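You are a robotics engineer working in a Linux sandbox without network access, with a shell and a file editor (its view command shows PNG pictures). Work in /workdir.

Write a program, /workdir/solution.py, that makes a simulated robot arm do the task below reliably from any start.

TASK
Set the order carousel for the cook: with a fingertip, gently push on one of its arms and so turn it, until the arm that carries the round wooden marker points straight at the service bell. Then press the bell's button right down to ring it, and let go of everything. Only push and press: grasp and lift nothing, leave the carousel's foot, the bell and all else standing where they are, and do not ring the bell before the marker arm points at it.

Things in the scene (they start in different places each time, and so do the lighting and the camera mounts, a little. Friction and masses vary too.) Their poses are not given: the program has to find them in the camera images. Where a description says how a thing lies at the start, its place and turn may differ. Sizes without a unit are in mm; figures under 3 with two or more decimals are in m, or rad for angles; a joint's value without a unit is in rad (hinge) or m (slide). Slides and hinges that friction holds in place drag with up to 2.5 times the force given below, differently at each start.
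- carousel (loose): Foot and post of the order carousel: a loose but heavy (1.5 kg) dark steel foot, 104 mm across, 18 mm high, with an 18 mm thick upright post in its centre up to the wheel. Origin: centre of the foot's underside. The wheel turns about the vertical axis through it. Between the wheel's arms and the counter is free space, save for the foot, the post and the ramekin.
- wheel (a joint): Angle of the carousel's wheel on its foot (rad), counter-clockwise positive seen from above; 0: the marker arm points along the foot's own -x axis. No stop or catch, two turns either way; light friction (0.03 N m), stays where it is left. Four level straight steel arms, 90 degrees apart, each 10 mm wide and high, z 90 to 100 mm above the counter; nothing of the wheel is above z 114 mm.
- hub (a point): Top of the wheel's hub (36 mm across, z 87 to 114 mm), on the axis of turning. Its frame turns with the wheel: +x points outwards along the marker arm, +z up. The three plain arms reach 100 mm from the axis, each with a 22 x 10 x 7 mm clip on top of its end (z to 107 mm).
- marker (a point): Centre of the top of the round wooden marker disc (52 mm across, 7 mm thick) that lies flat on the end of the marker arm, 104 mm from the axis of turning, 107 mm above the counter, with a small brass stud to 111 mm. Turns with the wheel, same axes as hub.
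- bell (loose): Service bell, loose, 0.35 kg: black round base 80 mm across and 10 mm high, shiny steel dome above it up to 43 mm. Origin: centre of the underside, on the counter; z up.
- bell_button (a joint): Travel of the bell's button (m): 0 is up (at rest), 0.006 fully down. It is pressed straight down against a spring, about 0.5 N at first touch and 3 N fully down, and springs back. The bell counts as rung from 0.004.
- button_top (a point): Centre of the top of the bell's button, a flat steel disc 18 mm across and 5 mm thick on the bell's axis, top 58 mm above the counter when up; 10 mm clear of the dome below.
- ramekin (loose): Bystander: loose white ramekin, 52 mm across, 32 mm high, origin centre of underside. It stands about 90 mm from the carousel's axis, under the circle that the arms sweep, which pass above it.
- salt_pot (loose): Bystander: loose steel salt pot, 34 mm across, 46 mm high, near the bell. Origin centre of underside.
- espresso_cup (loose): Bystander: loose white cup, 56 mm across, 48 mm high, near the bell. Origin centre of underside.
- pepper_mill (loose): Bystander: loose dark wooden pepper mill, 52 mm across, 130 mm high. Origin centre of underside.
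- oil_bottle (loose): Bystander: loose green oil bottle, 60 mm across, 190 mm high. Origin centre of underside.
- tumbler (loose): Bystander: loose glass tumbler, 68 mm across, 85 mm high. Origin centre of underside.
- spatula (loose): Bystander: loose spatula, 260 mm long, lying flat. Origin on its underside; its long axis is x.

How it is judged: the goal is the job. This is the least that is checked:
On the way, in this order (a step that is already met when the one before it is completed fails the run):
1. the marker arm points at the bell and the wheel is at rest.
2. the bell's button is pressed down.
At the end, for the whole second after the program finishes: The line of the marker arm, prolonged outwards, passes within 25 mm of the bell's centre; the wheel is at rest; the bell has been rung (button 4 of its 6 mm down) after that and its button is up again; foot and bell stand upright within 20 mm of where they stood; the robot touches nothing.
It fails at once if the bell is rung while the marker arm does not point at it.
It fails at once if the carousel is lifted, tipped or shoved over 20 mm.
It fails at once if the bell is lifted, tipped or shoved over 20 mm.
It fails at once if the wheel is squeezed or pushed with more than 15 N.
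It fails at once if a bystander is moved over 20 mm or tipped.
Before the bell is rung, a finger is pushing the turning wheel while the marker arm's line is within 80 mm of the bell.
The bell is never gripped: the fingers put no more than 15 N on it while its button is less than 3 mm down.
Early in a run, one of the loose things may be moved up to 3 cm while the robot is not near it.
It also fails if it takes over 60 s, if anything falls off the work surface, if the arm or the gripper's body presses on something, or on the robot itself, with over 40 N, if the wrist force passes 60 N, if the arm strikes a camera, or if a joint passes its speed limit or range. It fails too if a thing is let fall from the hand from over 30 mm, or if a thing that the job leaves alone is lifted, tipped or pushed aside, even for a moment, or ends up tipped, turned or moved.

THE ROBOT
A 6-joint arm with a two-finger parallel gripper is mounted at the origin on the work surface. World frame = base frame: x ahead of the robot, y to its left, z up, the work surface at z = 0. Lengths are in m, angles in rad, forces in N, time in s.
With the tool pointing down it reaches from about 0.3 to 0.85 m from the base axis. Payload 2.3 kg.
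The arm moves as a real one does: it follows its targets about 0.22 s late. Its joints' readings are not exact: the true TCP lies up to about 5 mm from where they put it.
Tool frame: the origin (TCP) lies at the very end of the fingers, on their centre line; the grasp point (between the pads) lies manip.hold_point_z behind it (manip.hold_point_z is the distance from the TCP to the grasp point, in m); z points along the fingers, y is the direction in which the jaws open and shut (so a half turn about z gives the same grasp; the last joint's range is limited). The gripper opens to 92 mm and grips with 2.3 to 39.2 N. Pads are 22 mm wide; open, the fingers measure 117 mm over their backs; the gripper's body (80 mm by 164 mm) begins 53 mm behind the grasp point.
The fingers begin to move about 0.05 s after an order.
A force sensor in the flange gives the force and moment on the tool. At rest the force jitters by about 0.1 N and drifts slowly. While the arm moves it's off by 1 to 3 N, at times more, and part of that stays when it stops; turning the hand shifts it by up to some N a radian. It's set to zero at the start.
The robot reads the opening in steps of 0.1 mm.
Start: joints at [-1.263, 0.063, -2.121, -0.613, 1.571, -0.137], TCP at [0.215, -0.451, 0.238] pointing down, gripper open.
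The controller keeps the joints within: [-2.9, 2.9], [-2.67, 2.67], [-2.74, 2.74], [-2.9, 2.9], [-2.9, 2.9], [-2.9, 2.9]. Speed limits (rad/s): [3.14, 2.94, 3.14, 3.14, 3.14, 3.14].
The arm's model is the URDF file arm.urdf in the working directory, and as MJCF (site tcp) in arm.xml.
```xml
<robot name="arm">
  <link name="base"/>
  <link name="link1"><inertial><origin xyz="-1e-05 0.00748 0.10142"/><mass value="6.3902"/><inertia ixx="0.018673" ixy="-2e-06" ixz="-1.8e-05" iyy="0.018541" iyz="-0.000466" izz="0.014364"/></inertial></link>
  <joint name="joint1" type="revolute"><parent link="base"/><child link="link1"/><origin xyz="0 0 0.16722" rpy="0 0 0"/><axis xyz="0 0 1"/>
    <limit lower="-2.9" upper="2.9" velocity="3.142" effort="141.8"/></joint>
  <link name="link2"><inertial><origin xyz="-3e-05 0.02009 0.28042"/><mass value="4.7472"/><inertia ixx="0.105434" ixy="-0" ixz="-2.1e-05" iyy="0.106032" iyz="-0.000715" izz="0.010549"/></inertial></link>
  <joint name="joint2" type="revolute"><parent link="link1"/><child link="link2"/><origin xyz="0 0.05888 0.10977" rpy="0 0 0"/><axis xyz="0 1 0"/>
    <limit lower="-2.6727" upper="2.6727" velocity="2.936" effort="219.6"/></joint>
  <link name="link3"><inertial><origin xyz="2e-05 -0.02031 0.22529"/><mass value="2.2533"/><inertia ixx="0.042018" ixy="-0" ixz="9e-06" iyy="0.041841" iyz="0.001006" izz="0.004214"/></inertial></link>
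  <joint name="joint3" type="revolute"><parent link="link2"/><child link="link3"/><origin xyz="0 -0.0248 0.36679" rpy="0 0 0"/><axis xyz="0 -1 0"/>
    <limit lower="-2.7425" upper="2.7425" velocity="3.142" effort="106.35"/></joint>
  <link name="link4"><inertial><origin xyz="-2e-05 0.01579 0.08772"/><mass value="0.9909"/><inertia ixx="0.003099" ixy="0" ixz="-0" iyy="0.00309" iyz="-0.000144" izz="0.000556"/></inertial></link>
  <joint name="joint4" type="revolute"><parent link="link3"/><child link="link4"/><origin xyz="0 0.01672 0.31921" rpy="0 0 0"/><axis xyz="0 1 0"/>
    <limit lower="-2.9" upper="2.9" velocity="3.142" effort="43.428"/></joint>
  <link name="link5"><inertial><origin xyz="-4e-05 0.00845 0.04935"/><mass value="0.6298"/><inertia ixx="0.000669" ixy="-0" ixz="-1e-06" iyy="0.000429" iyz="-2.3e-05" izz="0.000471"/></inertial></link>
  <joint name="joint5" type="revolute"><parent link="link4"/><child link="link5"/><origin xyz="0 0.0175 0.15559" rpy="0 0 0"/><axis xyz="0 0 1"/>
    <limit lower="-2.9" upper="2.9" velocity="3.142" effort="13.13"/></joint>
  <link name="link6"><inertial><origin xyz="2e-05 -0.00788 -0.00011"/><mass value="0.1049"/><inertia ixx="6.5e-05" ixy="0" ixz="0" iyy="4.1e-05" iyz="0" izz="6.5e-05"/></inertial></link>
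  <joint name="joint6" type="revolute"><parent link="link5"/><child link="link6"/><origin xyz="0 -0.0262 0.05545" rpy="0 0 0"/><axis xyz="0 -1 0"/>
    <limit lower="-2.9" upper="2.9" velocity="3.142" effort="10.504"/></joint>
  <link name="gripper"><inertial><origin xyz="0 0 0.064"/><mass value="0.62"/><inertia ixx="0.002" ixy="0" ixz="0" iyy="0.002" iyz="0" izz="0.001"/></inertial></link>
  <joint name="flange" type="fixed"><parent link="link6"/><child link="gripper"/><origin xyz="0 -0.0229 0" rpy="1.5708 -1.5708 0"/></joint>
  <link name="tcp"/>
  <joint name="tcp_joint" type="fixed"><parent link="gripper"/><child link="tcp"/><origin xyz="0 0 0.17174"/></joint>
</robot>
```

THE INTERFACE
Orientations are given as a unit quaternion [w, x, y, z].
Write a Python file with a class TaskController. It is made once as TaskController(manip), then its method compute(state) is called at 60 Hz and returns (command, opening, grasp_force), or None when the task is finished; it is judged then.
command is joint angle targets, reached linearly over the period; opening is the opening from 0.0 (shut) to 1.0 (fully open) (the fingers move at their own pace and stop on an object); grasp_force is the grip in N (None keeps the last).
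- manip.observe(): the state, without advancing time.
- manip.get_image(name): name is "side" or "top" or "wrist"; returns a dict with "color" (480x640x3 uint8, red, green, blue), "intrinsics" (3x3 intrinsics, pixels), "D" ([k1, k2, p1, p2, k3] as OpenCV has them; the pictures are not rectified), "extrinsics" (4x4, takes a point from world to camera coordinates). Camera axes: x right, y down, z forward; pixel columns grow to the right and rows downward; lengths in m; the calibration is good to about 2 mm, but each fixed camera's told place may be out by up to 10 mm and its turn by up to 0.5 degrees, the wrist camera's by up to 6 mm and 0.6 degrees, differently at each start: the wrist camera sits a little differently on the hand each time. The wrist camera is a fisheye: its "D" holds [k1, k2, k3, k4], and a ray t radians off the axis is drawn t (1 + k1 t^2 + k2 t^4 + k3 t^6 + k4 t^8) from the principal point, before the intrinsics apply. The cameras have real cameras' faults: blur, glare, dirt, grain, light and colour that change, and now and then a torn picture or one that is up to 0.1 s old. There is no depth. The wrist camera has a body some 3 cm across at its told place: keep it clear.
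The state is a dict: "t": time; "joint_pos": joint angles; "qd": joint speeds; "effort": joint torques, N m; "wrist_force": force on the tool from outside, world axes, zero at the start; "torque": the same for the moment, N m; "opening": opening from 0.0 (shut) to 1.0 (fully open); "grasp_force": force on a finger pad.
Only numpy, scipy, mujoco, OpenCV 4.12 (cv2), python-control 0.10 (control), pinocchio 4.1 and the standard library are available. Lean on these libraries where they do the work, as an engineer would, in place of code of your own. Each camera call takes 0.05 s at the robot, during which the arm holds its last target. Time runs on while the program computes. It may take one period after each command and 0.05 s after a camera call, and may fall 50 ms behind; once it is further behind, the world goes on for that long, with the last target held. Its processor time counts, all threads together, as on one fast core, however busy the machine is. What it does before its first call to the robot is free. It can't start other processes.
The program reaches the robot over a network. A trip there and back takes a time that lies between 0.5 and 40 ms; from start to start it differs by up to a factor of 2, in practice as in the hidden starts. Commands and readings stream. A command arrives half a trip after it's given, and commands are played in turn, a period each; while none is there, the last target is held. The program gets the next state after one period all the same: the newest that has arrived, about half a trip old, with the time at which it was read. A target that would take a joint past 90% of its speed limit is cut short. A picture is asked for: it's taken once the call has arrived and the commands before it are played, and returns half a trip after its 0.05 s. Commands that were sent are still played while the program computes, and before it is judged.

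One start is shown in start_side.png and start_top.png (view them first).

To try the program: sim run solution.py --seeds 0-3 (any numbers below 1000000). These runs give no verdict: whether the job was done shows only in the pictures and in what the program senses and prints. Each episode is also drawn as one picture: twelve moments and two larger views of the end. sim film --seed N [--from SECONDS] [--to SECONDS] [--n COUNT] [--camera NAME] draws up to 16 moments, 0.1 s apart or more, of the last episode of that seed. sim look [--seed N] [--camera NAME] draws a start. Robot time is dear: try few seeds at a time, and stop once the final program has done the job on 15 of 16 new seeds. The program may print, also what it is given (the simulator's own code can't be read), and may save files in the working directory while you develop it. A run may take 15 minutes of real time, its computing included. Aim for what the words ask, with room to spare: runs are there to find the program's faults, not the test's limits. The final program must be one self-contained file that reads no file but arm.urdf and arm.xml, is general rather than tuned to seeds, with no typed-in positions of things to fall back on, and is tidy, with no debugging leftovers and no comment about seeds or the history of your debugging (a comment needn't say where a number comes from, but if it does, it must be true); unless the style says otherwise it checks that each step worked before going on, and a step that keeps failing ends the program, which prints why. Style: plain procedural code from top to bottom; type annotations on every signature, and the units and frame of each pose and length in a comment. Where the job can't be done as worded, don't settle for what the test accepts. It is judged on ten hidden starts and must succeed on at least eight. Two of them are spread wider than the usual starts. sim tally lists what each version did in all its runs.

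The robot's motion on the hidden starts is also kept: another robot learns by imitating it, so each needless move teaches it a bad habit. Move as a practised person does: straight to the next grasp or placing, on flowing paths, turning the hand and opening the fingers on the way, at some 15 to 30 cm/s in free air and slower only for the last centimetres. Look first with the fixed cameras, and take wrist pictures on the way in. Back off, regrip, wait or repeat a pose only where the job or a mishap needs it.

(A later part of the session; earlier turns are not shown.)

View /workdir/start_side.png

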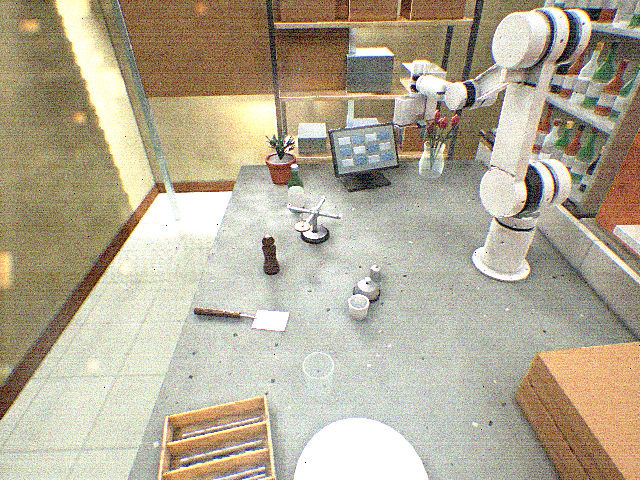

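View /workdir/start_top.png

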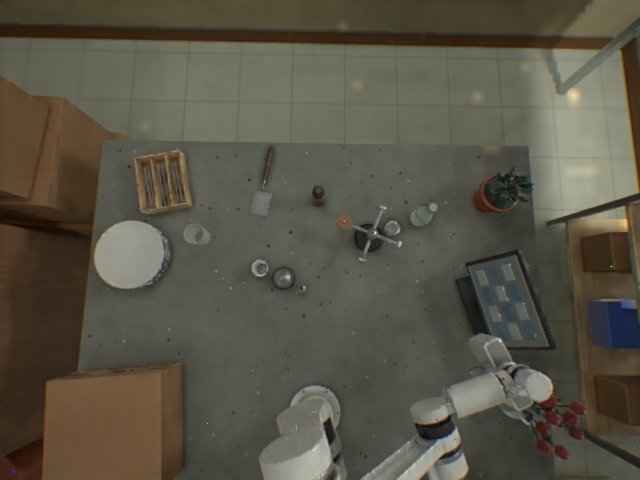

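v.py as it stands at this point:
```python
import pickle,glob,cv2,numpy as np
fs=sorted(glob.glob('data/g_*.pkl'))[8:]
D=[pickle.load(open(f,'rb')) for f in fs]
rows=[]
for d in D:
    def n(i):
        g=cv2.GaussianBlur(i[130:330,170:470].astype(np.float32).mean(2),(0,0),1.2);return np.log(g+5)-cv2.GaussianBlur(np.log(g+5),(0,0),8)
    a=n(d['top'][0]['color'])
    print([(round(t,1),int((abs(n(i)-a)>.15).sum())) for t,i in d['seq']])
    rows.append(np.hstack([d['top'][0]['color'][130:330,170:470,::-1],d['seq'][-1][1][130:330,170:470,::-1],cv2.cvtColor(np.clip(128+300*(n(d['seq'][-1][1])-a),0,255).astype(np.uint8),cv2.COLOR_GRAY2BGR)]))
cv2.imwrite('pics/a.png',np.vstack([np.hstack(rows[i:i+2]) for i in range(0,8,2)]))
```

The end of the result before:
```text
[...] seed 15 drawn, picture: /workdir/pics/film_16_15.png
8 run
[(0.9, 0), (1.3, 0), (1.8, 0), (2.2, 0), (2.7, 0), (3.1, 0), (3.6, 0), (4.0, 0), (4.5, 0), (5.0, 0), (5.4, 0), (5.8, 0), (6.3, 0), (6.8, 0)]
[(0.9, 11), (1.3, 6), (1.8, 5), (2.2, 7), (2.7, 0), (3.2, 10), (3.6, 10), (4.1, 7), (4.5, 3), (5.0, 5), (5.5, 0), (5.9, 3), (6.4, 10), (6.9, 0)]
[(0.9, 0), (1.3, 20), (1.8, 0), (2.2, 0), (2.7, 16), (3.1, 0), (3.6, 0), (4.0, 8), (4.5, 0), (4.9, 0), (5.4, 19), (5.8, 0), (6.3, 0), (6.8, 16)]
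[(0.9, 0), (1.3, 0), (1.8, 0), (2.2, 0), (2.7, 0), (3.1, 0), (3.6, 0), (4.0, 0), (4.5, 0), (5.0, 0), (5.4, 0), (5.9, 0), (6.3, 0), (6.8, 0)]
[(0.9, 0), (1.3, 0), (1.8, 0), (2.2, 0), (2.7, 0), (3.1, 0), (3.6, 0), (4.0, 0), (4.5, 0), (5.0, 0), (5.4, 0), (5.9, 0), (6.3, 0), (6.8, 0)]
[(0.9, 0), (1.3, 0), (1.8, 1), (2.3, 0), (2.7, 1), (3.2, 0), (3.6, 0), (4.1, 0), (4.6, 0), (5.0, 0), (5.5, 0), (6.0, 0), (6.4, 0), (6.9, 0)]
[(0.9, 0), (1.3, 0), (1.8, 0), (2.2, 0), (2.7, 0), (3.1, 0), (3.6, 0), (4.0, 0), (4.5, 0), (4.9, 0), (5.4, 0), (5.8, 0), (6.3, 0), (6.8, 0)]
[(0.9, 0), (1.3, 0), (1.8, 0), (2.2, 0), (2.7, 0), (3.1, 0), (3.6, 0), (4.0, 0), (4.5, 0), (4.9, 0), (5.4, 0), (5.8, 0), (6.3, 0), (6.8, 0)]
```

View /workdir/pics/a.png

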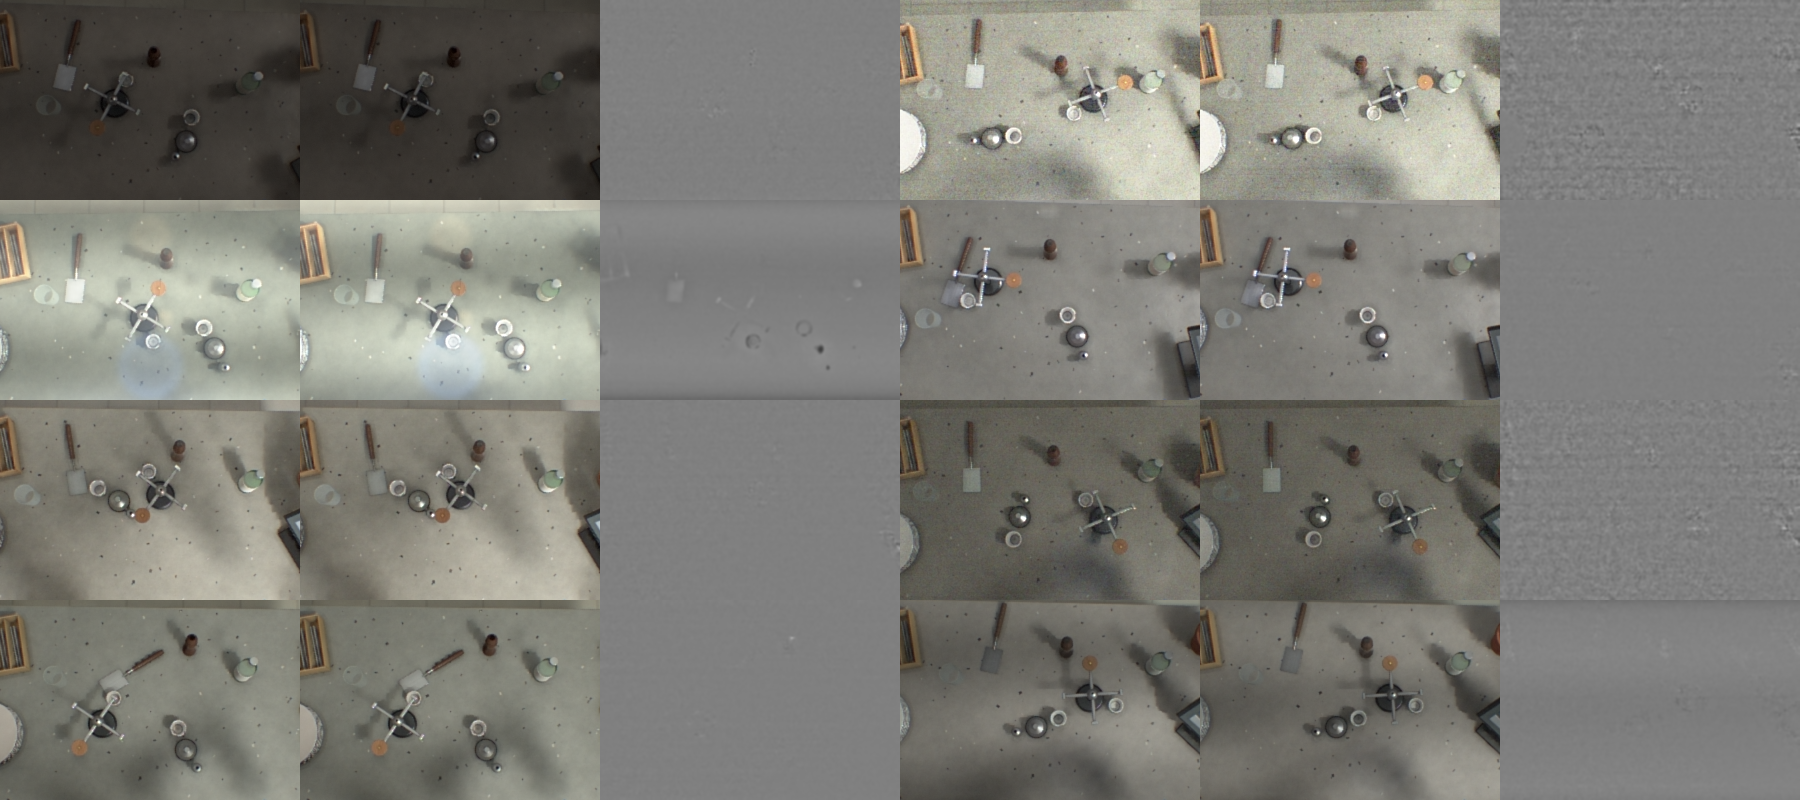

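```bash
cd /workdir; cat > per.py <<'E'
import cv2, numpy as np
from typing import NamedTuple
cv2.setNumThreads(1)
Array=np.ndarray
DARK, WOOD, ANY = 0,1,2
FOOT=np.array([[.052,0.],[.052,.012],[.046,.018]])
BELL=np.array([[.040,0.],[.040,.008],[.036,.018],[.030,.030],[.018,.040]])
BUTTON=np.array([[.009,.053],[.009,.058]])
DISC=np.array([[.026,.100],[.026,.107]])
class View(NamedTuple):
    layers: Array
    K: Array
    D: Array
    E: Array
    eye: Array
def make_view(pic):
    rgb=cv2.GaussianBlur(pic['color'].astype(np.float32),(0,0),0.8)
    total=cv2.transform(rgb,np.ones((1,3),np.float32))
    offs=0.15*cv2.mean(total)[0]+6
    log=cv2.log(rgb+np.float32(offs/3))
    layers=cv2.transform(log,np.float32([[-.3,-.5,-.2],[1,-.3,-.7],[-.6,1,-.4]]))
    E=pic['extrinsics']
    return View(layers,pic['intrinsics'],np.asarray(pic['D'],float),E,-E[:3,:3].T@E[:3,3])
def project(v,p):
    c=(p.reshape(-1,3)@v.E[:3,:3].T+v.E[:3,3])
    c[:,2]=np.maximum(c[:,2],1e-3)
    if len(v.D)==4:
        uv=cv2.fisheye.distortPoints((c[:,:2]/c[:,2:])[None],v.K,v.D)
    else:
        uv=cv2.projectPoints(c,np.zeros(3),np.zeros(3),v.K,v.D)[0]
    return uv.reshape(p.shape[:-1]+(2,)).astype(np.float32)
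def sample(v,uv):
    return cv2.remap(v.layers,uv,None,cv2.INTER_LINEAR,borderMode=cv2.BORDER_CONSTANT,borderValue=(np.nan,)*3)
def plan(v,centre,half,z,step):
    n=2*int(half/step)+1
    m=32
    t=((np.arange(-1,m+1)+.5)/m-.5)*n*step
    X,Y=np.meshgrid(centre[0]+t,centre[1]+t,indexing='ij')
    uv=project(v,np.dstack([X,Y,np.full_like(X,z)]))
    i=((np.arange(n)+.5)/n*m+.5).astype(np.float32)
    uv=cv2.remap(uv,*np.meshgrid(i,i),cv2.INTER_LINEAR)
    return sample(v,uv)
def rim(profile,centre,eye,n,kind):
    a=np.arange(n)*2*np.pi/n
    N=np.c_[np.cos(a),np.sin(a)]
    reach=((N@(centre[:2]-eye[:2]))[:,None]+profile[:,0])/(eye[2]-profile[:,1])
    r,z=profile[reach.argmax(1)].T
    return np.c_[centre[:2]+N*r[:,None],z,N,np.full(n,kind)]
def votes(v,profile,kind,centre,half,step):
    z=profile[:2,1].mean()
    o=rim(profile,centre,v.eye,96,kind)
    p=v.eye[:2]+(o[:,:2]-v.eye[:2])*((v.eye[2]-z)/(v.eye[2]-o[:,2:3]))-centre
    k=int(np.abs(p).max()/step)+2
    img=plan(v,centre,(int(half/step)+k+.5)*step,z,step)[...,kind]
    g=-np.nan_to_num(cv2.Sobel(img,cv2.CV_32F,0,1,scale=1/8)+1j*cv2.Sobel(img,cv2.CV_32F,1,0,scale=1/8))
    mag=np.abs(g)+1e-9; u=g/mag; w=mag/(mag+8*step)
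    idx=np.round(p/step).astype(int)+k
    out=0
    for h,f in ((1,w*u),(2,w*u*u)):
        K=np.zeros((2*k+1,2*k+1),np.complex64);np.add.at(K,tuple(idx.T),(o[:,3]+1j*o[:,4])**h/192)
        out=out+cv2.matchTemplate(np.dstack([f.real,f.imag]).astype(np.float32),np.dstack([K.real,K.imag]),cv2.TM_CCORR)
    return out
def peak(s,centre,step):
    i=np.array(np.unravel_index(s.argmax(),s.shape))
    return centre+(i-s.shape[0]//2)*step,float(s.max())
E
cat > t1.py <<'E'
from per import *
import pickle,glob,time
D=[pickle.load(open(f,'rb')) for f in sorted(glob.glob('data/g_*.pkl'))]
ims=[]
for n,d in enumerate(D):
    t=time.process_time()
    v=make_view(d['top'][0]);s=make_view(d['side'][0]);c=np.array([.52,0.]);out=[];row=[]
    for prof in FOOT,BELL:
        S=votes(v,prof,DARK,c,.42,.003);p,sc=peak(S,c,.003)
        i=np.unravel_index(S.argmax(),S.shape);S2=S.copy();cv2.circle(S2,i[::-1],20,0,-1)
        p2,sc2=peak(S2,c,.003)
        ps,ss=peak(votes(s,prof,DARK,p,.04,.002),p,.002)
        out+=[p.round(3),round(sc,2),round(sc2,2),p2.round(2),((ps-p)*1000).round(),round(ss,2)];row.append(S)
        if prof is FOOT: f=p
    print(n,*out,round(np.linalg.norm(p-f),3),round(time.process_time()-t,3))
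E
python t1.py
```

```text
0 [ 0.469 -0.126] 0.49 0.45 [0.64 0.01] [-16.  18.] 0.32 [ 0.472 -0.117] 0.64 0.45 [ 0.81 -0.05] [-10.  12.] 0.58 0.009 0.276
1 [ 0.577 -0.201] 0.55 0.49 [0.48 0.14] [ 0. -6.] 0.43 [0.469 0.135] 0.64 0.46 [ 0.77 -0.11] [ 8. 14.] 0.35 0.353 0.254
2 [0.541 0.21 ] 0.54 0.46 [ 0.48 -0.07] [6. 6.] 0.68 [ 0.487 -0.066] 0.75 0.47 [ 0.71 -0.01] [10.  8.] 0.63 0.281 0.273
3 [0.625 0.204] 0.52 0.52 [ 0.66 -0.08] [4. 8.] 0.65 [ 0.673 -0.078] 0.55 0.51 [ 0.78 -0.11] [ 0. 12.] 0.47 0.286 0.264
4 [0.562 0.225] 0.55 0.55 [ 0.54 -0.2 ] [10. 12.] 0.34 [0.562 0.234] 0.6 0.45 [ 0.8  -0.02] [  6. -16.] 0.34 0.009 0.254
5 [0.604 0.027] 0.55 0.52 [ 0.44 -0.08] [ 0. 12.] 0.68 [ 0.436 -0.078] 0.59 0.45 [ 0.83 -0.02] [2. 8.] 0.54 0.198 0.268
6 [ 0.577 -0.168] 0.57 0.5 [0.46 0.24] [4. 8.] 0.8 [0.463 0.237] 0.68 0.55 [ 0.76 -0.08] [ 0. -2.] 0.56 0.421 0.281
7 [ 0.529 -0.237] 0.59 0.54 [0.48 0.09] [6. 6.] 0.61 [0.487 0.09 ] 0.67 0.5 [ 0.77 -0.01] [6. 8.] 0.49 0.33 0.27
8 [0.589 0.102] 0.5 0.48 [ 0.47 -0.15] [ -6. -10.] 0.6 [ 0.46  -0.156] 0.55 0.49 [ 0.76 -0.04] [-8. -8.] 0.68 0.288 0.268
9 [ 0.622 -0.162] 0.57 0.51 [0.5  0.21] [-4. 28.] 0.56 [ 0.745 -0.039] 0.51 0.47 [0.49 0.2 ] [-6.  4.] 0.3 0.174 0.273
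10 [0.535 0.03 ] 0.43 0.42 [ 0.41 -0.22] [20. -2.] 0.51 [ 0.424 -0.216] 0.48 0.43 [ 0.75 -0.05] [ 20. -10.] 0.43 0.27 0.252
11 [ 0.457 -0.105] 0.48 0.47 [0.64 0.21] [-16.   4.] 0.35 [ 0.451 -0.114] 0.79 0.47 [0.61 0.19] [ 4. 16.] 0.73 0.011 0.252
12 [ 0.622 -0.045] 0.66 0.46 [0.61 0.11] [ 6. -2.] 0.84 [0.604 0.105] 0.61 0.52 [ 0.79 -0.1 ] [ 0. -6.] 0.48 0.151 0.249
13 [ 0.532 -0.189] 0.51 0.43 [0.55 0.12] [-12.  -6.] 0.67 [0.55  0.114] 0.7 0.52 [ 0.77 -0.  ] [-14.  -6.] 0.67 0.304 0.271
14 [0.505 0.186] 0.58 0.43 [ 0.42 -0.12] [-4.  0.] 0.71 [ 0.418 -0.114] 0.63 0.58 [ 0.8  -0.12] [-6.  2.] 0.7 0.312 0.207
15 [ 0.592 -0.147] 0.53 0.48 [0.49 0.04] [10. -4.] 0.69 [0.484 0.042] 0.71 0.53 [ 0.78 -0.05] [ 8. 40.] 0.42 0.218 0.199
```

```bash
cd /workdir; cat > v.py <<'E'
from per import *
import pickle,glob,time
D=[pickle.load(open(f,'rb')) for f in sorted(glob.glob('data/g_*.pkl'))]
F=[(.6,.0),(.577,-.201),(.541,.21),(.625,.204),(.54,-.2),(.604,.027),(.577,-.168),(.529,-.237),(.589,.102),(.622,-.162),(.535,.03),(.64,.21),(.622,-.045),(.532,-.189),(.505,.186),(.592,-.147)]
B=[(.472,-.117),(.469,.135),(.487,-.066),(.673,-.078),(.562,.234),(.436,-.078),(.463,.237),(.487,.09),(.46,-.156),(.49,.2),(.424,-.216),(.451,-.114),(.604,.105),(.55,.114),(.418,-.114),(.484,.042)]
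rows=[]
for d,f,b in zip(D,F,B):
    r=[]
    for c in 'top','side':
        v=make_view(d[c][0])
        for p in f,b:
            i=-plan(v,np.array(p),.1,.008,.001)[...,0];r.append(cv2.normalize(i,None,0,255,cv2.NORM_MINMAX).astype(np.uint8)[:200,:200])
    rows.append(np.hstack(r))
cv2.imwrite('pics/a.png',np.vstack([np.hstack(rows[i:i+2]) for i in range(0,16,2)]))
E
python v.py
```

View /workdir/pics/a.png

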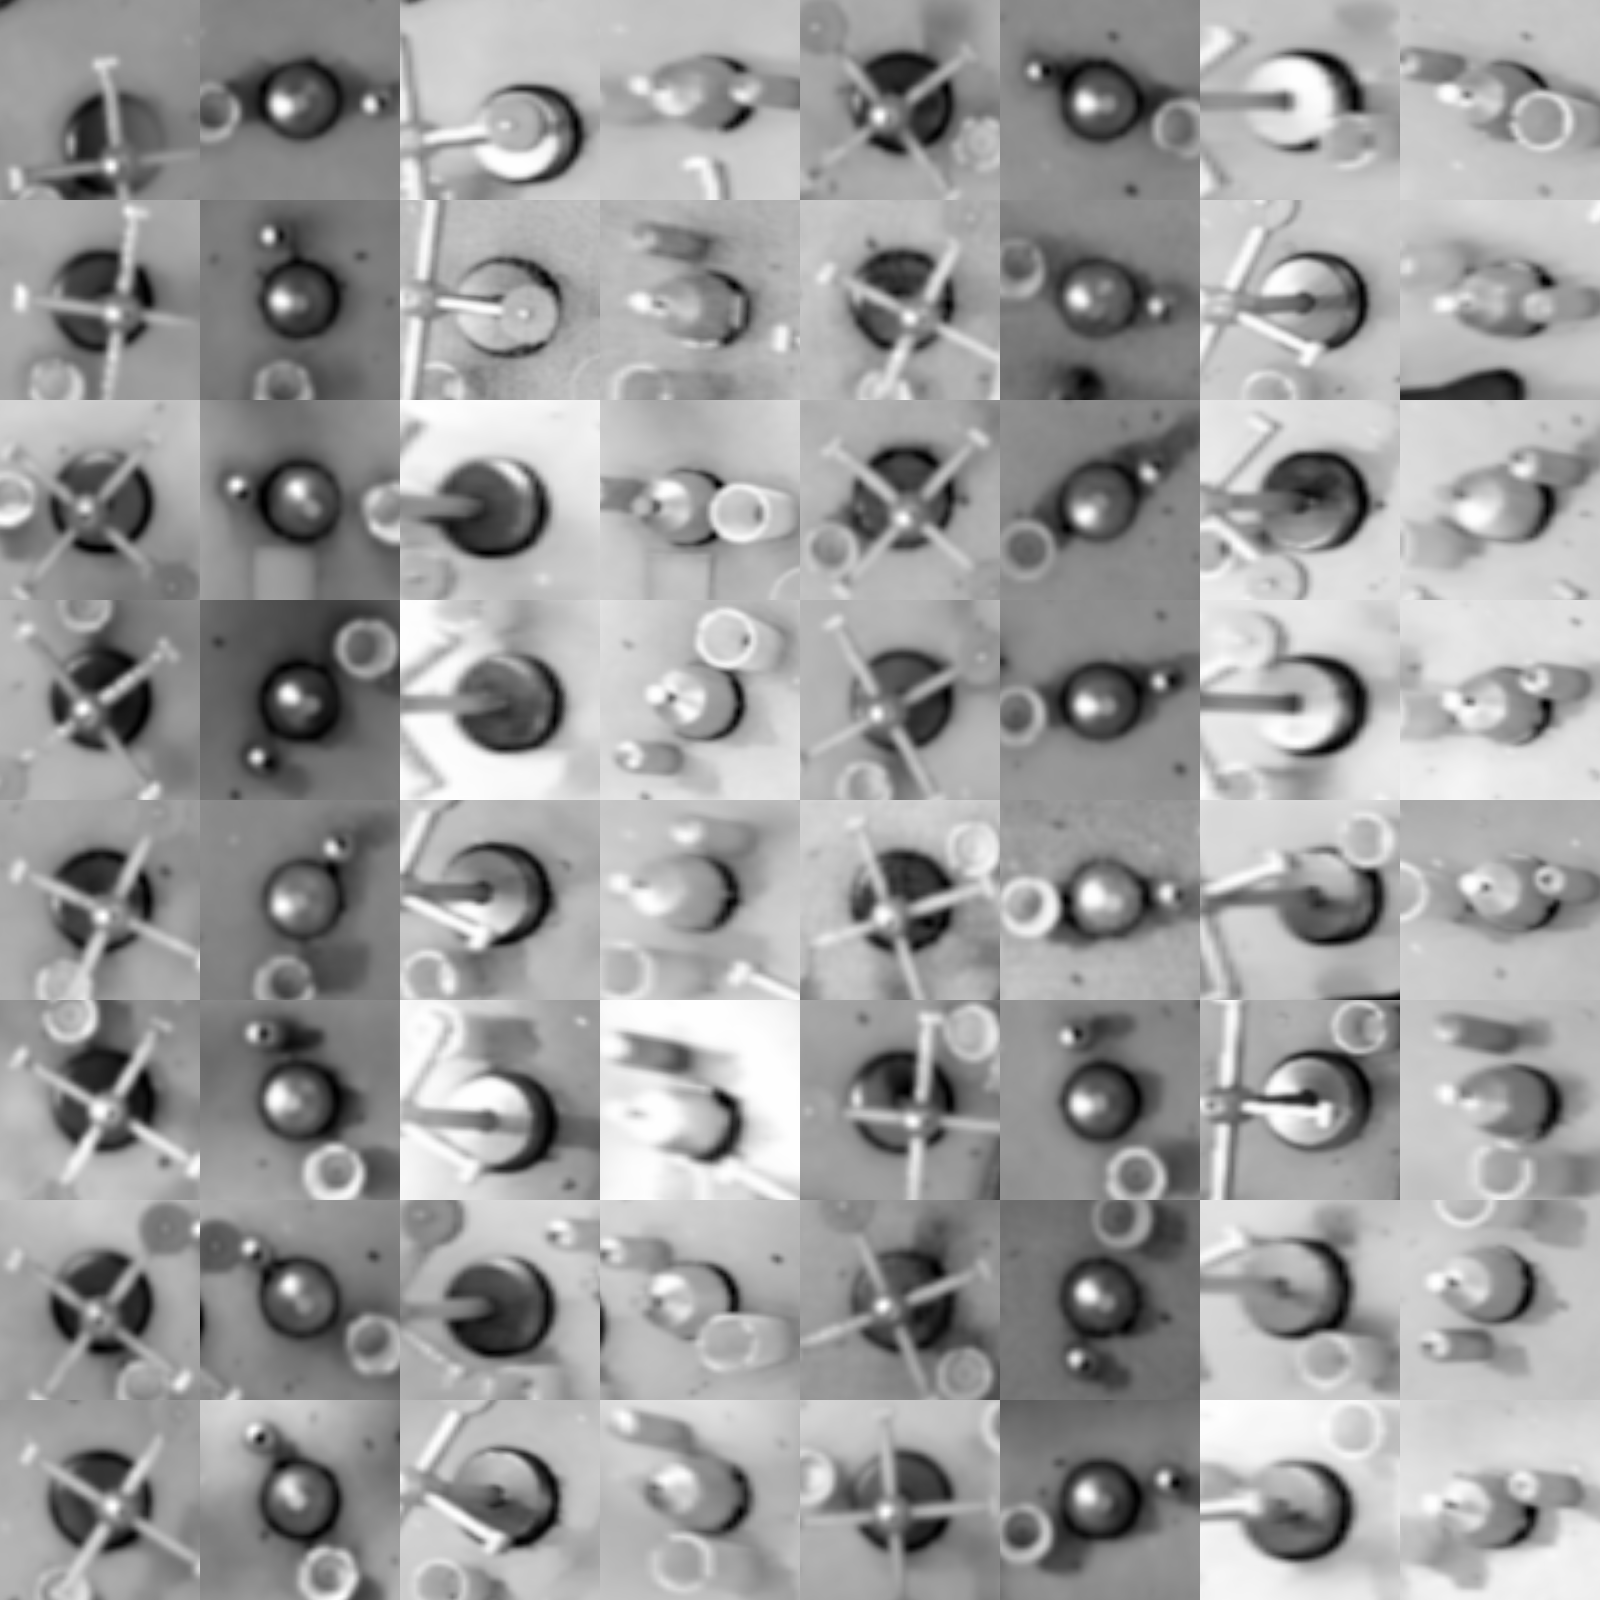

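```bash
cd /workdir; cat >> per.py <<'E'
def wheel_outline(pose,eye):
    parts=[rim(FOOT,pose,eye,48,DARK)]
    u=np.array([np.cos(pose[2]),np.sin(pose[2])])
    parts.append(rim(DISC,pose[:2]+.104*u,eye,32,WOOD))
    for k in range(4):
        a=pose[2]+k*np.pi/2;u=np.array([np.cos(a),np.sin(a)])
        r=np.linspace(.026,.072 if k==0 else .084,8)
        for n in np.array([[-u[1],u[0]],[u[1],-u[0]]]):
            z=.090 if n@(eye[:2]-pose[:2])>.005 else .100
            parts.append(np.c_[pose[:2]+r[:,None]*u+.005*n,np.tile([z,*n,ANY],(8,1))])
    return np.vstack(parts)
def bell_outline(pose,eye):
    return rim(BELL,pose,eye,48,DARK)
def edge_strength(v,o,dz,offs,px):
    P=np.repeat(o[:,None,:3],len(offs),1);P[...,2]+=dz
    P[...,:2]+=offs[None,:,None]*o[:,None,3:5]
    ends=project(v,P[:,[0,-1]])
    uv=ends[:,:1]+(ends[:,1:]-ends[:,:1])*np.linspace(0,1,len(offs),dtype=np.float32)[:,None]
    prof=sample(v,uv)
    g=-np.gradient(prof,axis=1)*px/(offs[1]-offs[0])
    kind=o[:,5:6]
    return np.nan_to_num(np.where(kind==DARK,g[...,0],np.where(kind==WOOD,g[...,1],np.abs(g[...,0])))),np.isfinite(prof[...,0]).all(1)
def fit(v,model,pose,reach,free):
    pose=np.array(pose,float);start=pose.copy()
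    px=np.linalg.norm(v.eye-[*pose[:2],.05])/v.K[0,0]
    for R in np.geomspace(max(reach,2*px),2*px,4):
        o=model(pose,v.eye-[0,0,pose[3]])
        offs=np.linspace(-R,R,2*int(R/px*2)+1)
        g,seen=edge_strength(v,o,pose[3],offs,px)
        mid=g[:,1:-1];pk=np.where((mid>=g[:,:-2])&(mid>g[:,2:]),mid,0)
        i=(pk*np.exp(-(offs[1:-1]/R)**2)).argmax(1);j=np.arange(len(o))
        s=np.maximum(pk[j,i],0);a,b,c=g[j,i],g[j,i+1],g[j,i+2]
        res=offs[i+1]+np.clip(.5*(a-c)/np.minimum(a-2*b+c,-1e-9),-.5,.5)*(offs[1]-offs[0])
        w0=s**2/(s**2+.025**2)*seen
        n=o[:,3:5];rel=o[:,:2]-pose[:2]
        J=np.c_[n,rel[:,0]*n[:,1]-rel[:,1]*n[:,0],(n*(o[:,:2]-v.eye[:2])).sum(1)/(v.eye[2]-o[:,2]-pose[3])]
        prior=1/np.array(free)**2*(2*px)**2
        d=np.zeros(4)
        for sc in np.geomspace(R,max(R/4,.7*px),4):
            w=w0/(1+((res-J@d)/sc)**2)**2
            d=np.linalg.solve(J.T@(w[:,None]*J)+np.diag(prior),J.T@(w*res)+prior*(start-pose))
        pose+=d
    good=w0*np.exp(-((res-J@d)/max(px*.8,.0012))**2)
    return pose,np.array([good[(o[:,5]==k)].sum()/max(1,(seen&(o[:,5]==k)).sum()) for k in range(3)])
def peaks(S,centre,step,n):
    S=S.copy();out=[]
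    for _ in range(n):
        out.append(peak(S,centre,step)[0]);i=np.unravel_index(S.argmax(),S.shape);cv2.circle(S,(int(i[1]),int(i[0])),int(.015/step),-1,-1)
    return out
def marker_scores(v,xy):
    S=votes(v,DISC,WOOD,xy,.125,.003)
    a=np.arange(120)*np.pi/60
    S=cv2.dilate(S,np.ones((3,3)))
    i=np.round(np.c_[np.cos(a),np.sin(a)]*.104/.003).astype(int)+S.shape[0]//2
    return a,S[tuple(i.T)]
def draw(img,v,o,dz=0,sc=1,org=(0,0)):
    for p,k in zip(project(v,o[:,:3]+[0,0,dz]),o[:,5]):
        q=(p+.5-org)*sc-.5
        if abs(q).max()<5000: cv2.circle(img,(int(round(q[0])),int(round(q[1]))),1,[(0,0,255),(255,0,0),(0,255,0)][int(k)],-1)
E
cat > t1.py <<'E'
from per import *
import pickle,glob,time
np.set_printoptions(precision=3,suppress=True,linewidth=200)
D=[pickle.load(open(f,'rb')) for f in sorted(glob.glob('data/g_*.pkl'))]
ims=[]
for n,d in enumerate(D):
    t=time.process_time()
    v=make_view(d['top'][0]);s=make_view(d['side'][0]);c=np.array([.52,0.])
    R=[]
    for p in peaks(votes(v,FOOT,DARK,c,.42,.004),c,.004,6):
        a,m=marker_scores(v,p)
        pose,q=fit(v,wheel_outline,[*p,a[m.argmax()],0],.01,[1,1,1,1e-4]);R.append((q.mean(),pose,q))
    R.sort(key=lambda r:-r[0])
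    W=R[0];W2=[r for r in R if np.linalg.norm(r[1][:2]-W[1][:2])>.02][0]
    R=[]
    for p in peaks(votes(v,BELL,DARK,c,.42,.004),c,.004,8):
        if np.linalg.norm(p-W[1][:2])<.09: continue
        pose,q=fit(v,bell_outline,[*p,0,0],.01,[1,1,1e-4,1e-4]);R.append((q[0],pose))
    R.sort(key=lambda r:-r[0])
    print(n,W[1][:3],W[2],W2[2],'|',R[0][1][:2],round(R[0][0],2),round(R[1][0],2),R[1][1][:2],round(time.process_time()-t,3))
    im=cv2.resize(d['top'][0]['color'][160:310,200:440,::-1],None,fx=2,fy=2,interpolation=cv2.INTER_CUBIC)
    draw(im,v,wheel_outline(W[1],v.eye),0,2,(200,160));draw(im,v,bell_outline(R[0][1],v.eye),0,2,(200,160));ims.append(im)
cv2.imwrite('pics/a.png',np.vstack([np.hstack(ims[i:i+4]) for i in range(0,16,4)]))
E
python t1.py
```

View /workdir/pics/a.png

```text
0 [0.645 0.014 1.704] [0.607 0.386 0.674] [0.307 0.004 0.292] | [ 0.472 -0.116] 0.65 0.65 [ 0.472 -0.116] 0.347
1 [ 0.579 -0.2    3.796] [0.699 0.539 0.764] [0.28  0.043 0.272] | [0.471 0.135] 0.67 0.34 [ 0.777 -0.113] 0.351
2 [0.542 0.21  1.43 ] [0.598 0.785 0.752] [0.315 0.063 0.246] | [ 0.486 -0.067] 0.86 0.86 [ 0.486 -0.067] 0.342
3 [0.625 0.205 2.676] [0.69  0.731 0.819] [0.257 0.75  0.35 ] | [ 0.672 -0.081] 0.61 0.6 [ 0.672 -0.081] 0.318
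4 [ 0.542 -0.199  0.86 ] [0.678 0.546 0.723] [0.271 0.074 0.318] | [0.562 0.235] 0.59 0.59 [0.562 0.235] 0.329
5 [0.603 0.03  0.845] [0.626 0.784 0.791] [0.381 0.122 0.273] | [ 0.439 -0.082] 0.6 0.6 [ 0.439 -0.082] 0.447
6 [ 0.575 -0.169  5.361] [0.64  0.449 0.576] [0.331 0.077 0.284] | [0.465 0.237] 0.72 0.33 [ 0.762 -0.075] 0.437
7 [ 0.529 -0.237  2.081] [0.717 0.735 0.775] [0.37  0.    0.205] | [0.488 0.091] 0.75 0.32 [ 0.774 -0.005] 0.33
8 [0.59  0.103 2.701] [0.698 0.799 0.837] [0.375 0.018 0.266] | [ 0.46  -0.155] 0.58 0.58 [ 0.46  -0.155] 0.352
9 [ 0.624 -0.161  5.052] [0.741 0.58  0.765] [0.403 0.029 0.323] | [0.49 0.2 ] 0.46 0.41 [0.489 0.209] 0.39
10 [0.535 0.032 5.745] [0.645 0.655 0.831] [0.255 0.08  0.179] | [ 0.424 -0.22 ] 0.53 0.33 [ 0.755 -0.055] 0.422
11 [0.643 0.21  4.616] [0.644 0.794 0.806] [0.297 0.063 0.193] | [ 0.452 -0.113] 0.85 0.85 [ 0.452 -0.114] 0.327
12 [ 0.623 -0.045  2.502] [0.739 0.304 0.725] [0.286 0.426 0.27 ] | [0.602 0.105] 0.72 0.72 [0.602 0.105] 0.362
13 [ 0.532 -0.187  3.536] [0.717 0.588 0.792] [0.333 0.067 0.305] | [0.548 0.114] 0.75 0.74 [0.548 0.114] 0.421
14 [0.506 0.185 2.575] [0.727 0.815 0.834] [0.333 0.067 0.319] | [ 0.417 -0.114] 0.65 0.64 [ 0.417 -0.114] 0.448
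15 [ 0.593 -0.146  0.092] [0.707 0.486 0.702] [0.346 0.062 0.275] | [0.484 0.042] 0.71 0.7 [0.484 0.042] 0.34
```

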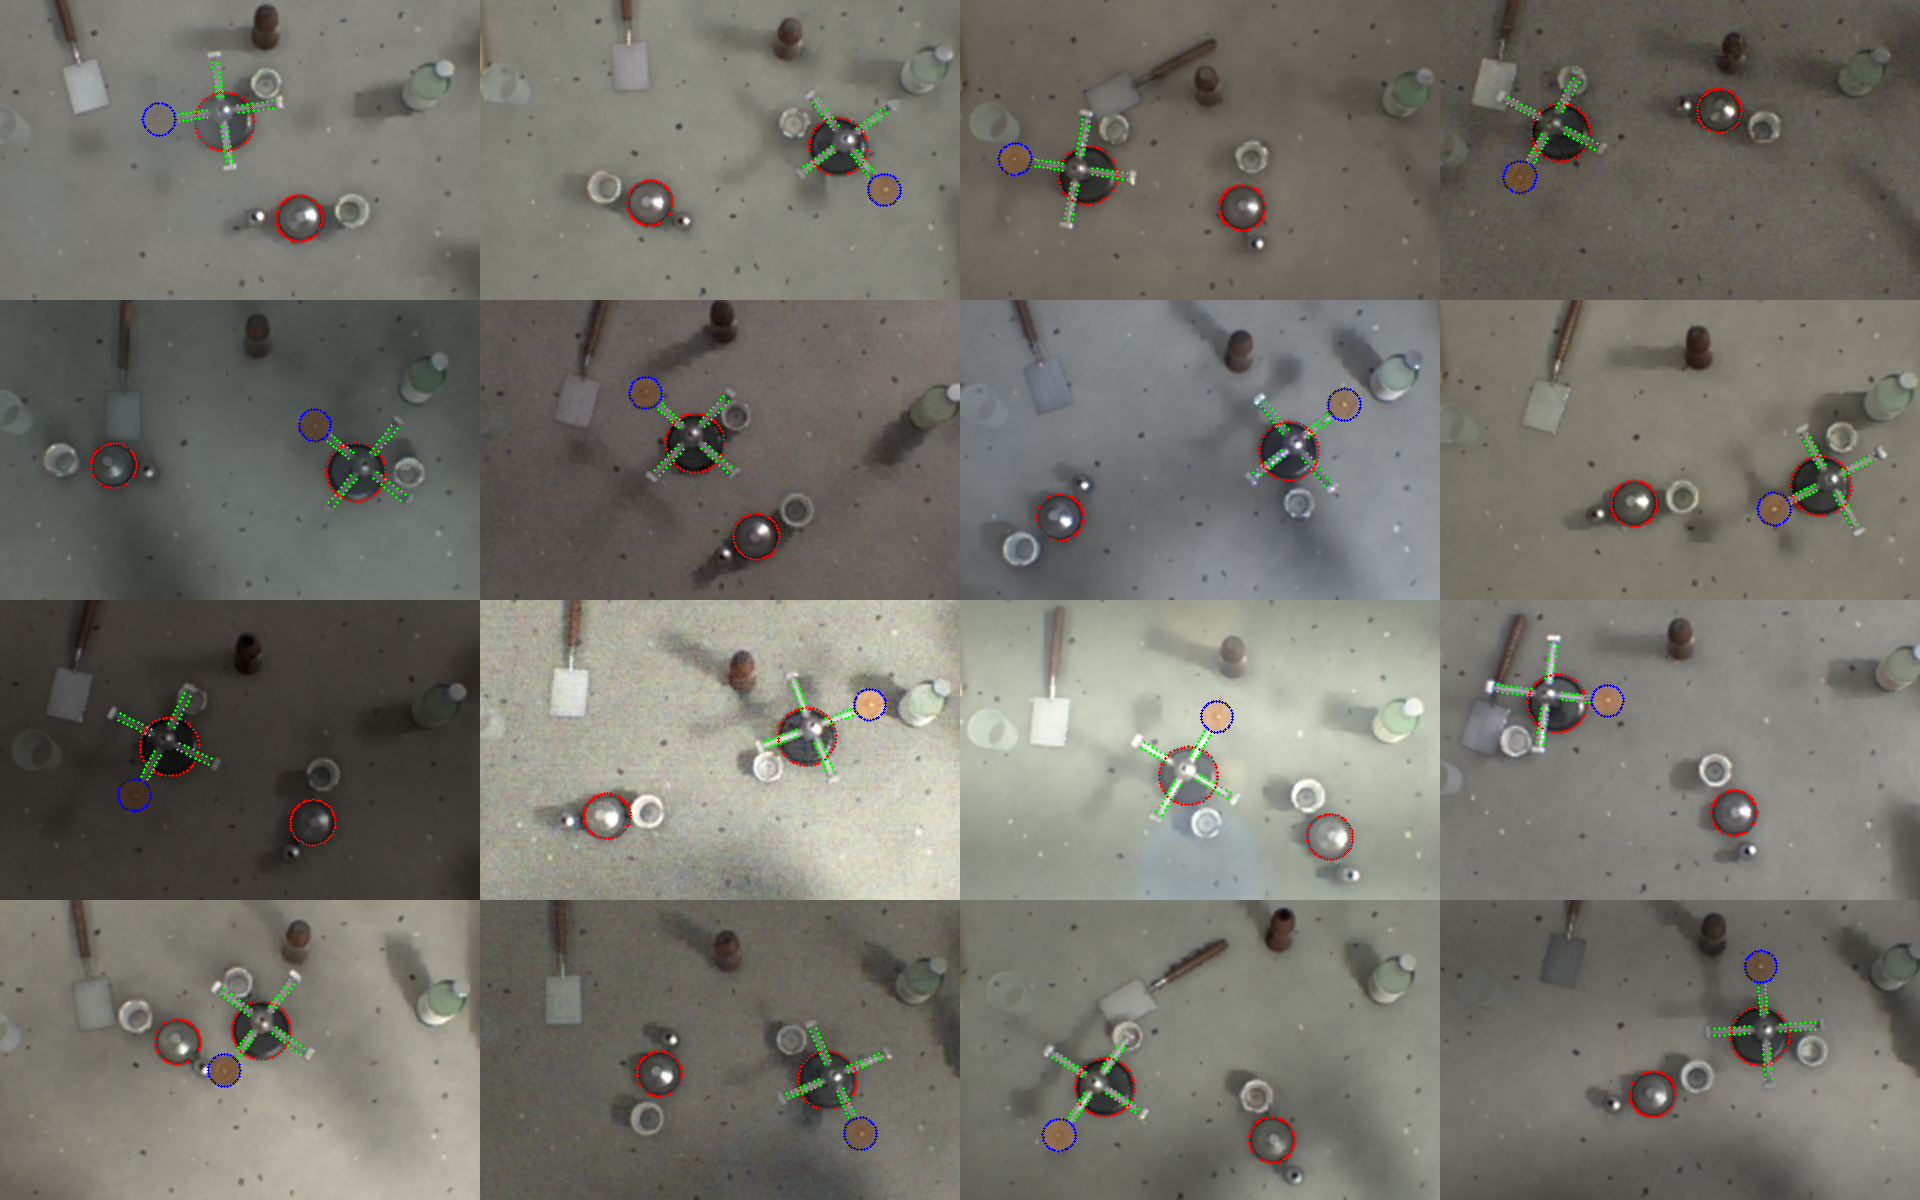

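```bash
cd /workdir; cat per.py > proto.py; cat >> proto.py <<'E'
import mujoco,pickle,time
M=mujoco.MjModel.from_xml_path('arm.xml');Dt=mujoco.MjData(M)
def fk(q):
    Dt.qpos[:]=q;mujoco.mj_kinematics(M,Dt);mujoco.mj_comPos(M,Dt);return Dt.site_xpos[0].copy(),Dt.site_xmat[0].reshape(3,3).copy()
def ik(pose,q):
    c,s=np.cos(pose[3]),np.sin(pose[3]);G=np.array([[c,s,0],[s,-c,0],[0,0,-1.]]);J=np.zeros((6,6))
    for _ in range(3):
        p,R=fk(q);mujoco.mj_jacSite(M,Dt,J[:3],J[3:],0)
        q=q+np.linalg.solve(J,np.r_[pose[:3]-p,cv2.Rodrigues(G@R.T)[0][:,0]])
    return q
wrap=lambda a:(a+np.pi)%(2*np.pi)-np.pi
class TaskController:
    def __init__(s,m): s.m=m;s.g=s.run();s.log=[];s.pics=[]
    def compute(s,st):
        s.st=st
        p=next(s.g,None)
        if p is None:
            pickle.dump((s.log,s.pics,s.info),open('/workdir/data/p_%d.pkl'%time.time_ns(),'wb'));return None
        s.p=p;s.q=ik(p,s.q);s.log.append((st,p,s.q));return s.q,0.,20.
    def snap(s,tag,cams=('wrist',)):
        for c in cams: s.pics.append((tag,c,s.m.get_image(c),s.m.observe()))
    def mv(s,b,T):
        a=s.p;n=int(T*60)
        for i in range(1,n+1): u=i/n;yield a+(np.array(b)-a)*u*u*(3-2*u)
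    def run(s):
        s.q=s.st['joint_pos'];p,R=fk(s.q);s.p=np.r_[p,np.arctan2(R[1,0],R[0,0])]
        s.snap('start',['top','side','wrist']);v=make_view(s.pics[0][2]);c=np.array([.52,0.])
        R=[]
        for p in peaks(votes(v,FOOT,DARK,c,.42,.004),c,.004,6):
            a,m=marker_scores(v,p)
            pose,q=fit(v,wheel_outline,[*p,a[m.argmax()],0],.01,[1,1,1,1e-4]);R.append((q.mean(),pose,q))
        W=max(R,key=lambda r:r[0])[1];R=[]
        for p in peaks(votes(v,BELL,DARK,c,.42,.004),c,.004,8):
            if np.linalg.norm(p-W[:2])<.09: continue
            pose,q=fit(v,bell_outline,[*p,0,0],.01,[1,1,1e-4,1e-4]);R.append((q[0],pose))
        B=max(R,key=lambda r:r[0])[1];s.info=W,B
        turn=wrap(np.arctan2(*(B-W)[1::-1])-W[2]);sg=np.sign(turn)
        y0=min((wrap(W[2]+k*np.pi/2-sg*np.pi/4+np.pi) for k in (1,2,3)),key=lambda y:abs(y+(turn+sg*.5)/2))
        at=lambda y,z:np.array([W[0]-.06*np.cos(y),W[1]-.06*np.sin(y),z,y])
        yield from s.mv(at(y0,.22),2.5);yield from s.mv(s.p,.4);s.snap('hi',['wrist','top','side'])
        yield from s.mv(at(y0,.14),.8);s.snap('mov');yield from s.mv(s.p,.4);s.snap('mid')
        yield from s.mv(at(y0,.085),.8);yield from s.mv(s.p,.4);s.snap('low',['wrist','side'])
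        y1=y0+turn+sg*(np.pi/4-.24)
        for i in range(1,181):
            u=i/180;yield at(y0+(y1-y0)*u*u*(3-2*u),.085)
            if i in(90,150): s.snap('push')
        yield from s.mv(s.p,.4);s.snap('end',['wrist','top','side'])
        yield from s.mv(at(y1-sg*.2,.1),.4);yield from s.mv(at(y1-sg*.2,.16),.6);s.snap('up')
        yb=min((wrap(np.arctan2(*(B-W)[1::-1])+k*np.pi) for k in (0,1)),key=lambda y:abs(y-y1)+10*(abs(y)>2.4))
        yield from s.mv([*B[:2],.16,yb],2.);yield from s.mv(s.p,.4);s.snap('bellhi',['wrist','top','side'])
        yield from s.mv([*B[:2],.11,yb],.6);yield from s.mv(s.p,.4);s.snap('bellmid')
        w=make_view(s.pics[-1][2]);p,_=peak(votes(w,BELL,DARK,B[:2],.03,.0015),B[:2],.0015)
        P,q=fit(w,bell_outline,[*p,0,0],.006,[1,1,1e-4,.005]);print(P-B,q)
        yield from s.mv([*P[:2],.072,yb],.6);yield from s.mv(s.p,.4);s.snap('belllow',['wrist','side'])
        f0=s.st['wrist_force'][2]
        while s.p[2]>.042 and s.st['wrist_force'][2]-f0<5: yield s.p-[0,0,.006/60,0]
        yield from s.mv(s.p,.4);s.snap('down',['wrist','side'])
        yield from s.mv(s.p+[0,0,.08,0],.8)
E
sim run proto.py --seeds 0-2
```

```text
seed 0: ran (21.13 s, 0.07 s of it while the program computed)
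  peaks (forces smoothed over 0.04 s; joint_speed as a share of its limit): {'wrist_N': 16.13, 'joint_speed': 0.44}
  printed:
    [-9.73994737e-03 -6.42132635e-03 -3.98933690e-23  5.21532157e-04] [0.5332209 0.        0.       ]
seed 1: ran (21.05 s, 0.08 s of it while the program computed)
  peaks (forces smoothed over 0.04 s; joint_speed as a share of its limit): {'wrist_N': 11.39, 'joint_speed': 0.21}
  printed:
    [ 3.71564674e-03 -1.77017480e-02  6.33842908e-23  3.41534816e-04] [0.42133638 0.         0.        ]
seed 2: ran (21.01 s, 0.07 s of it while the program computed)
  peaks (forces smoothed over 0.04 s; joint_speed as a share of its limit): {'wrist_N': 10.49, 'joint_speed': 0.65}
  printed:
    [-1.27435098e-02  8.85763384e-03  1.19455437e-23 -1.89945475e-04] [0.56570241 0.         0.        ]
seed 0 drawn, picture: /workdir/pics/film_19_0.png
seed 1 drawn, picture: /workdir/pics/film_19_1.png
seed 2 drawn, picture: /workdir/pics/film_19_2.png
3 run
```

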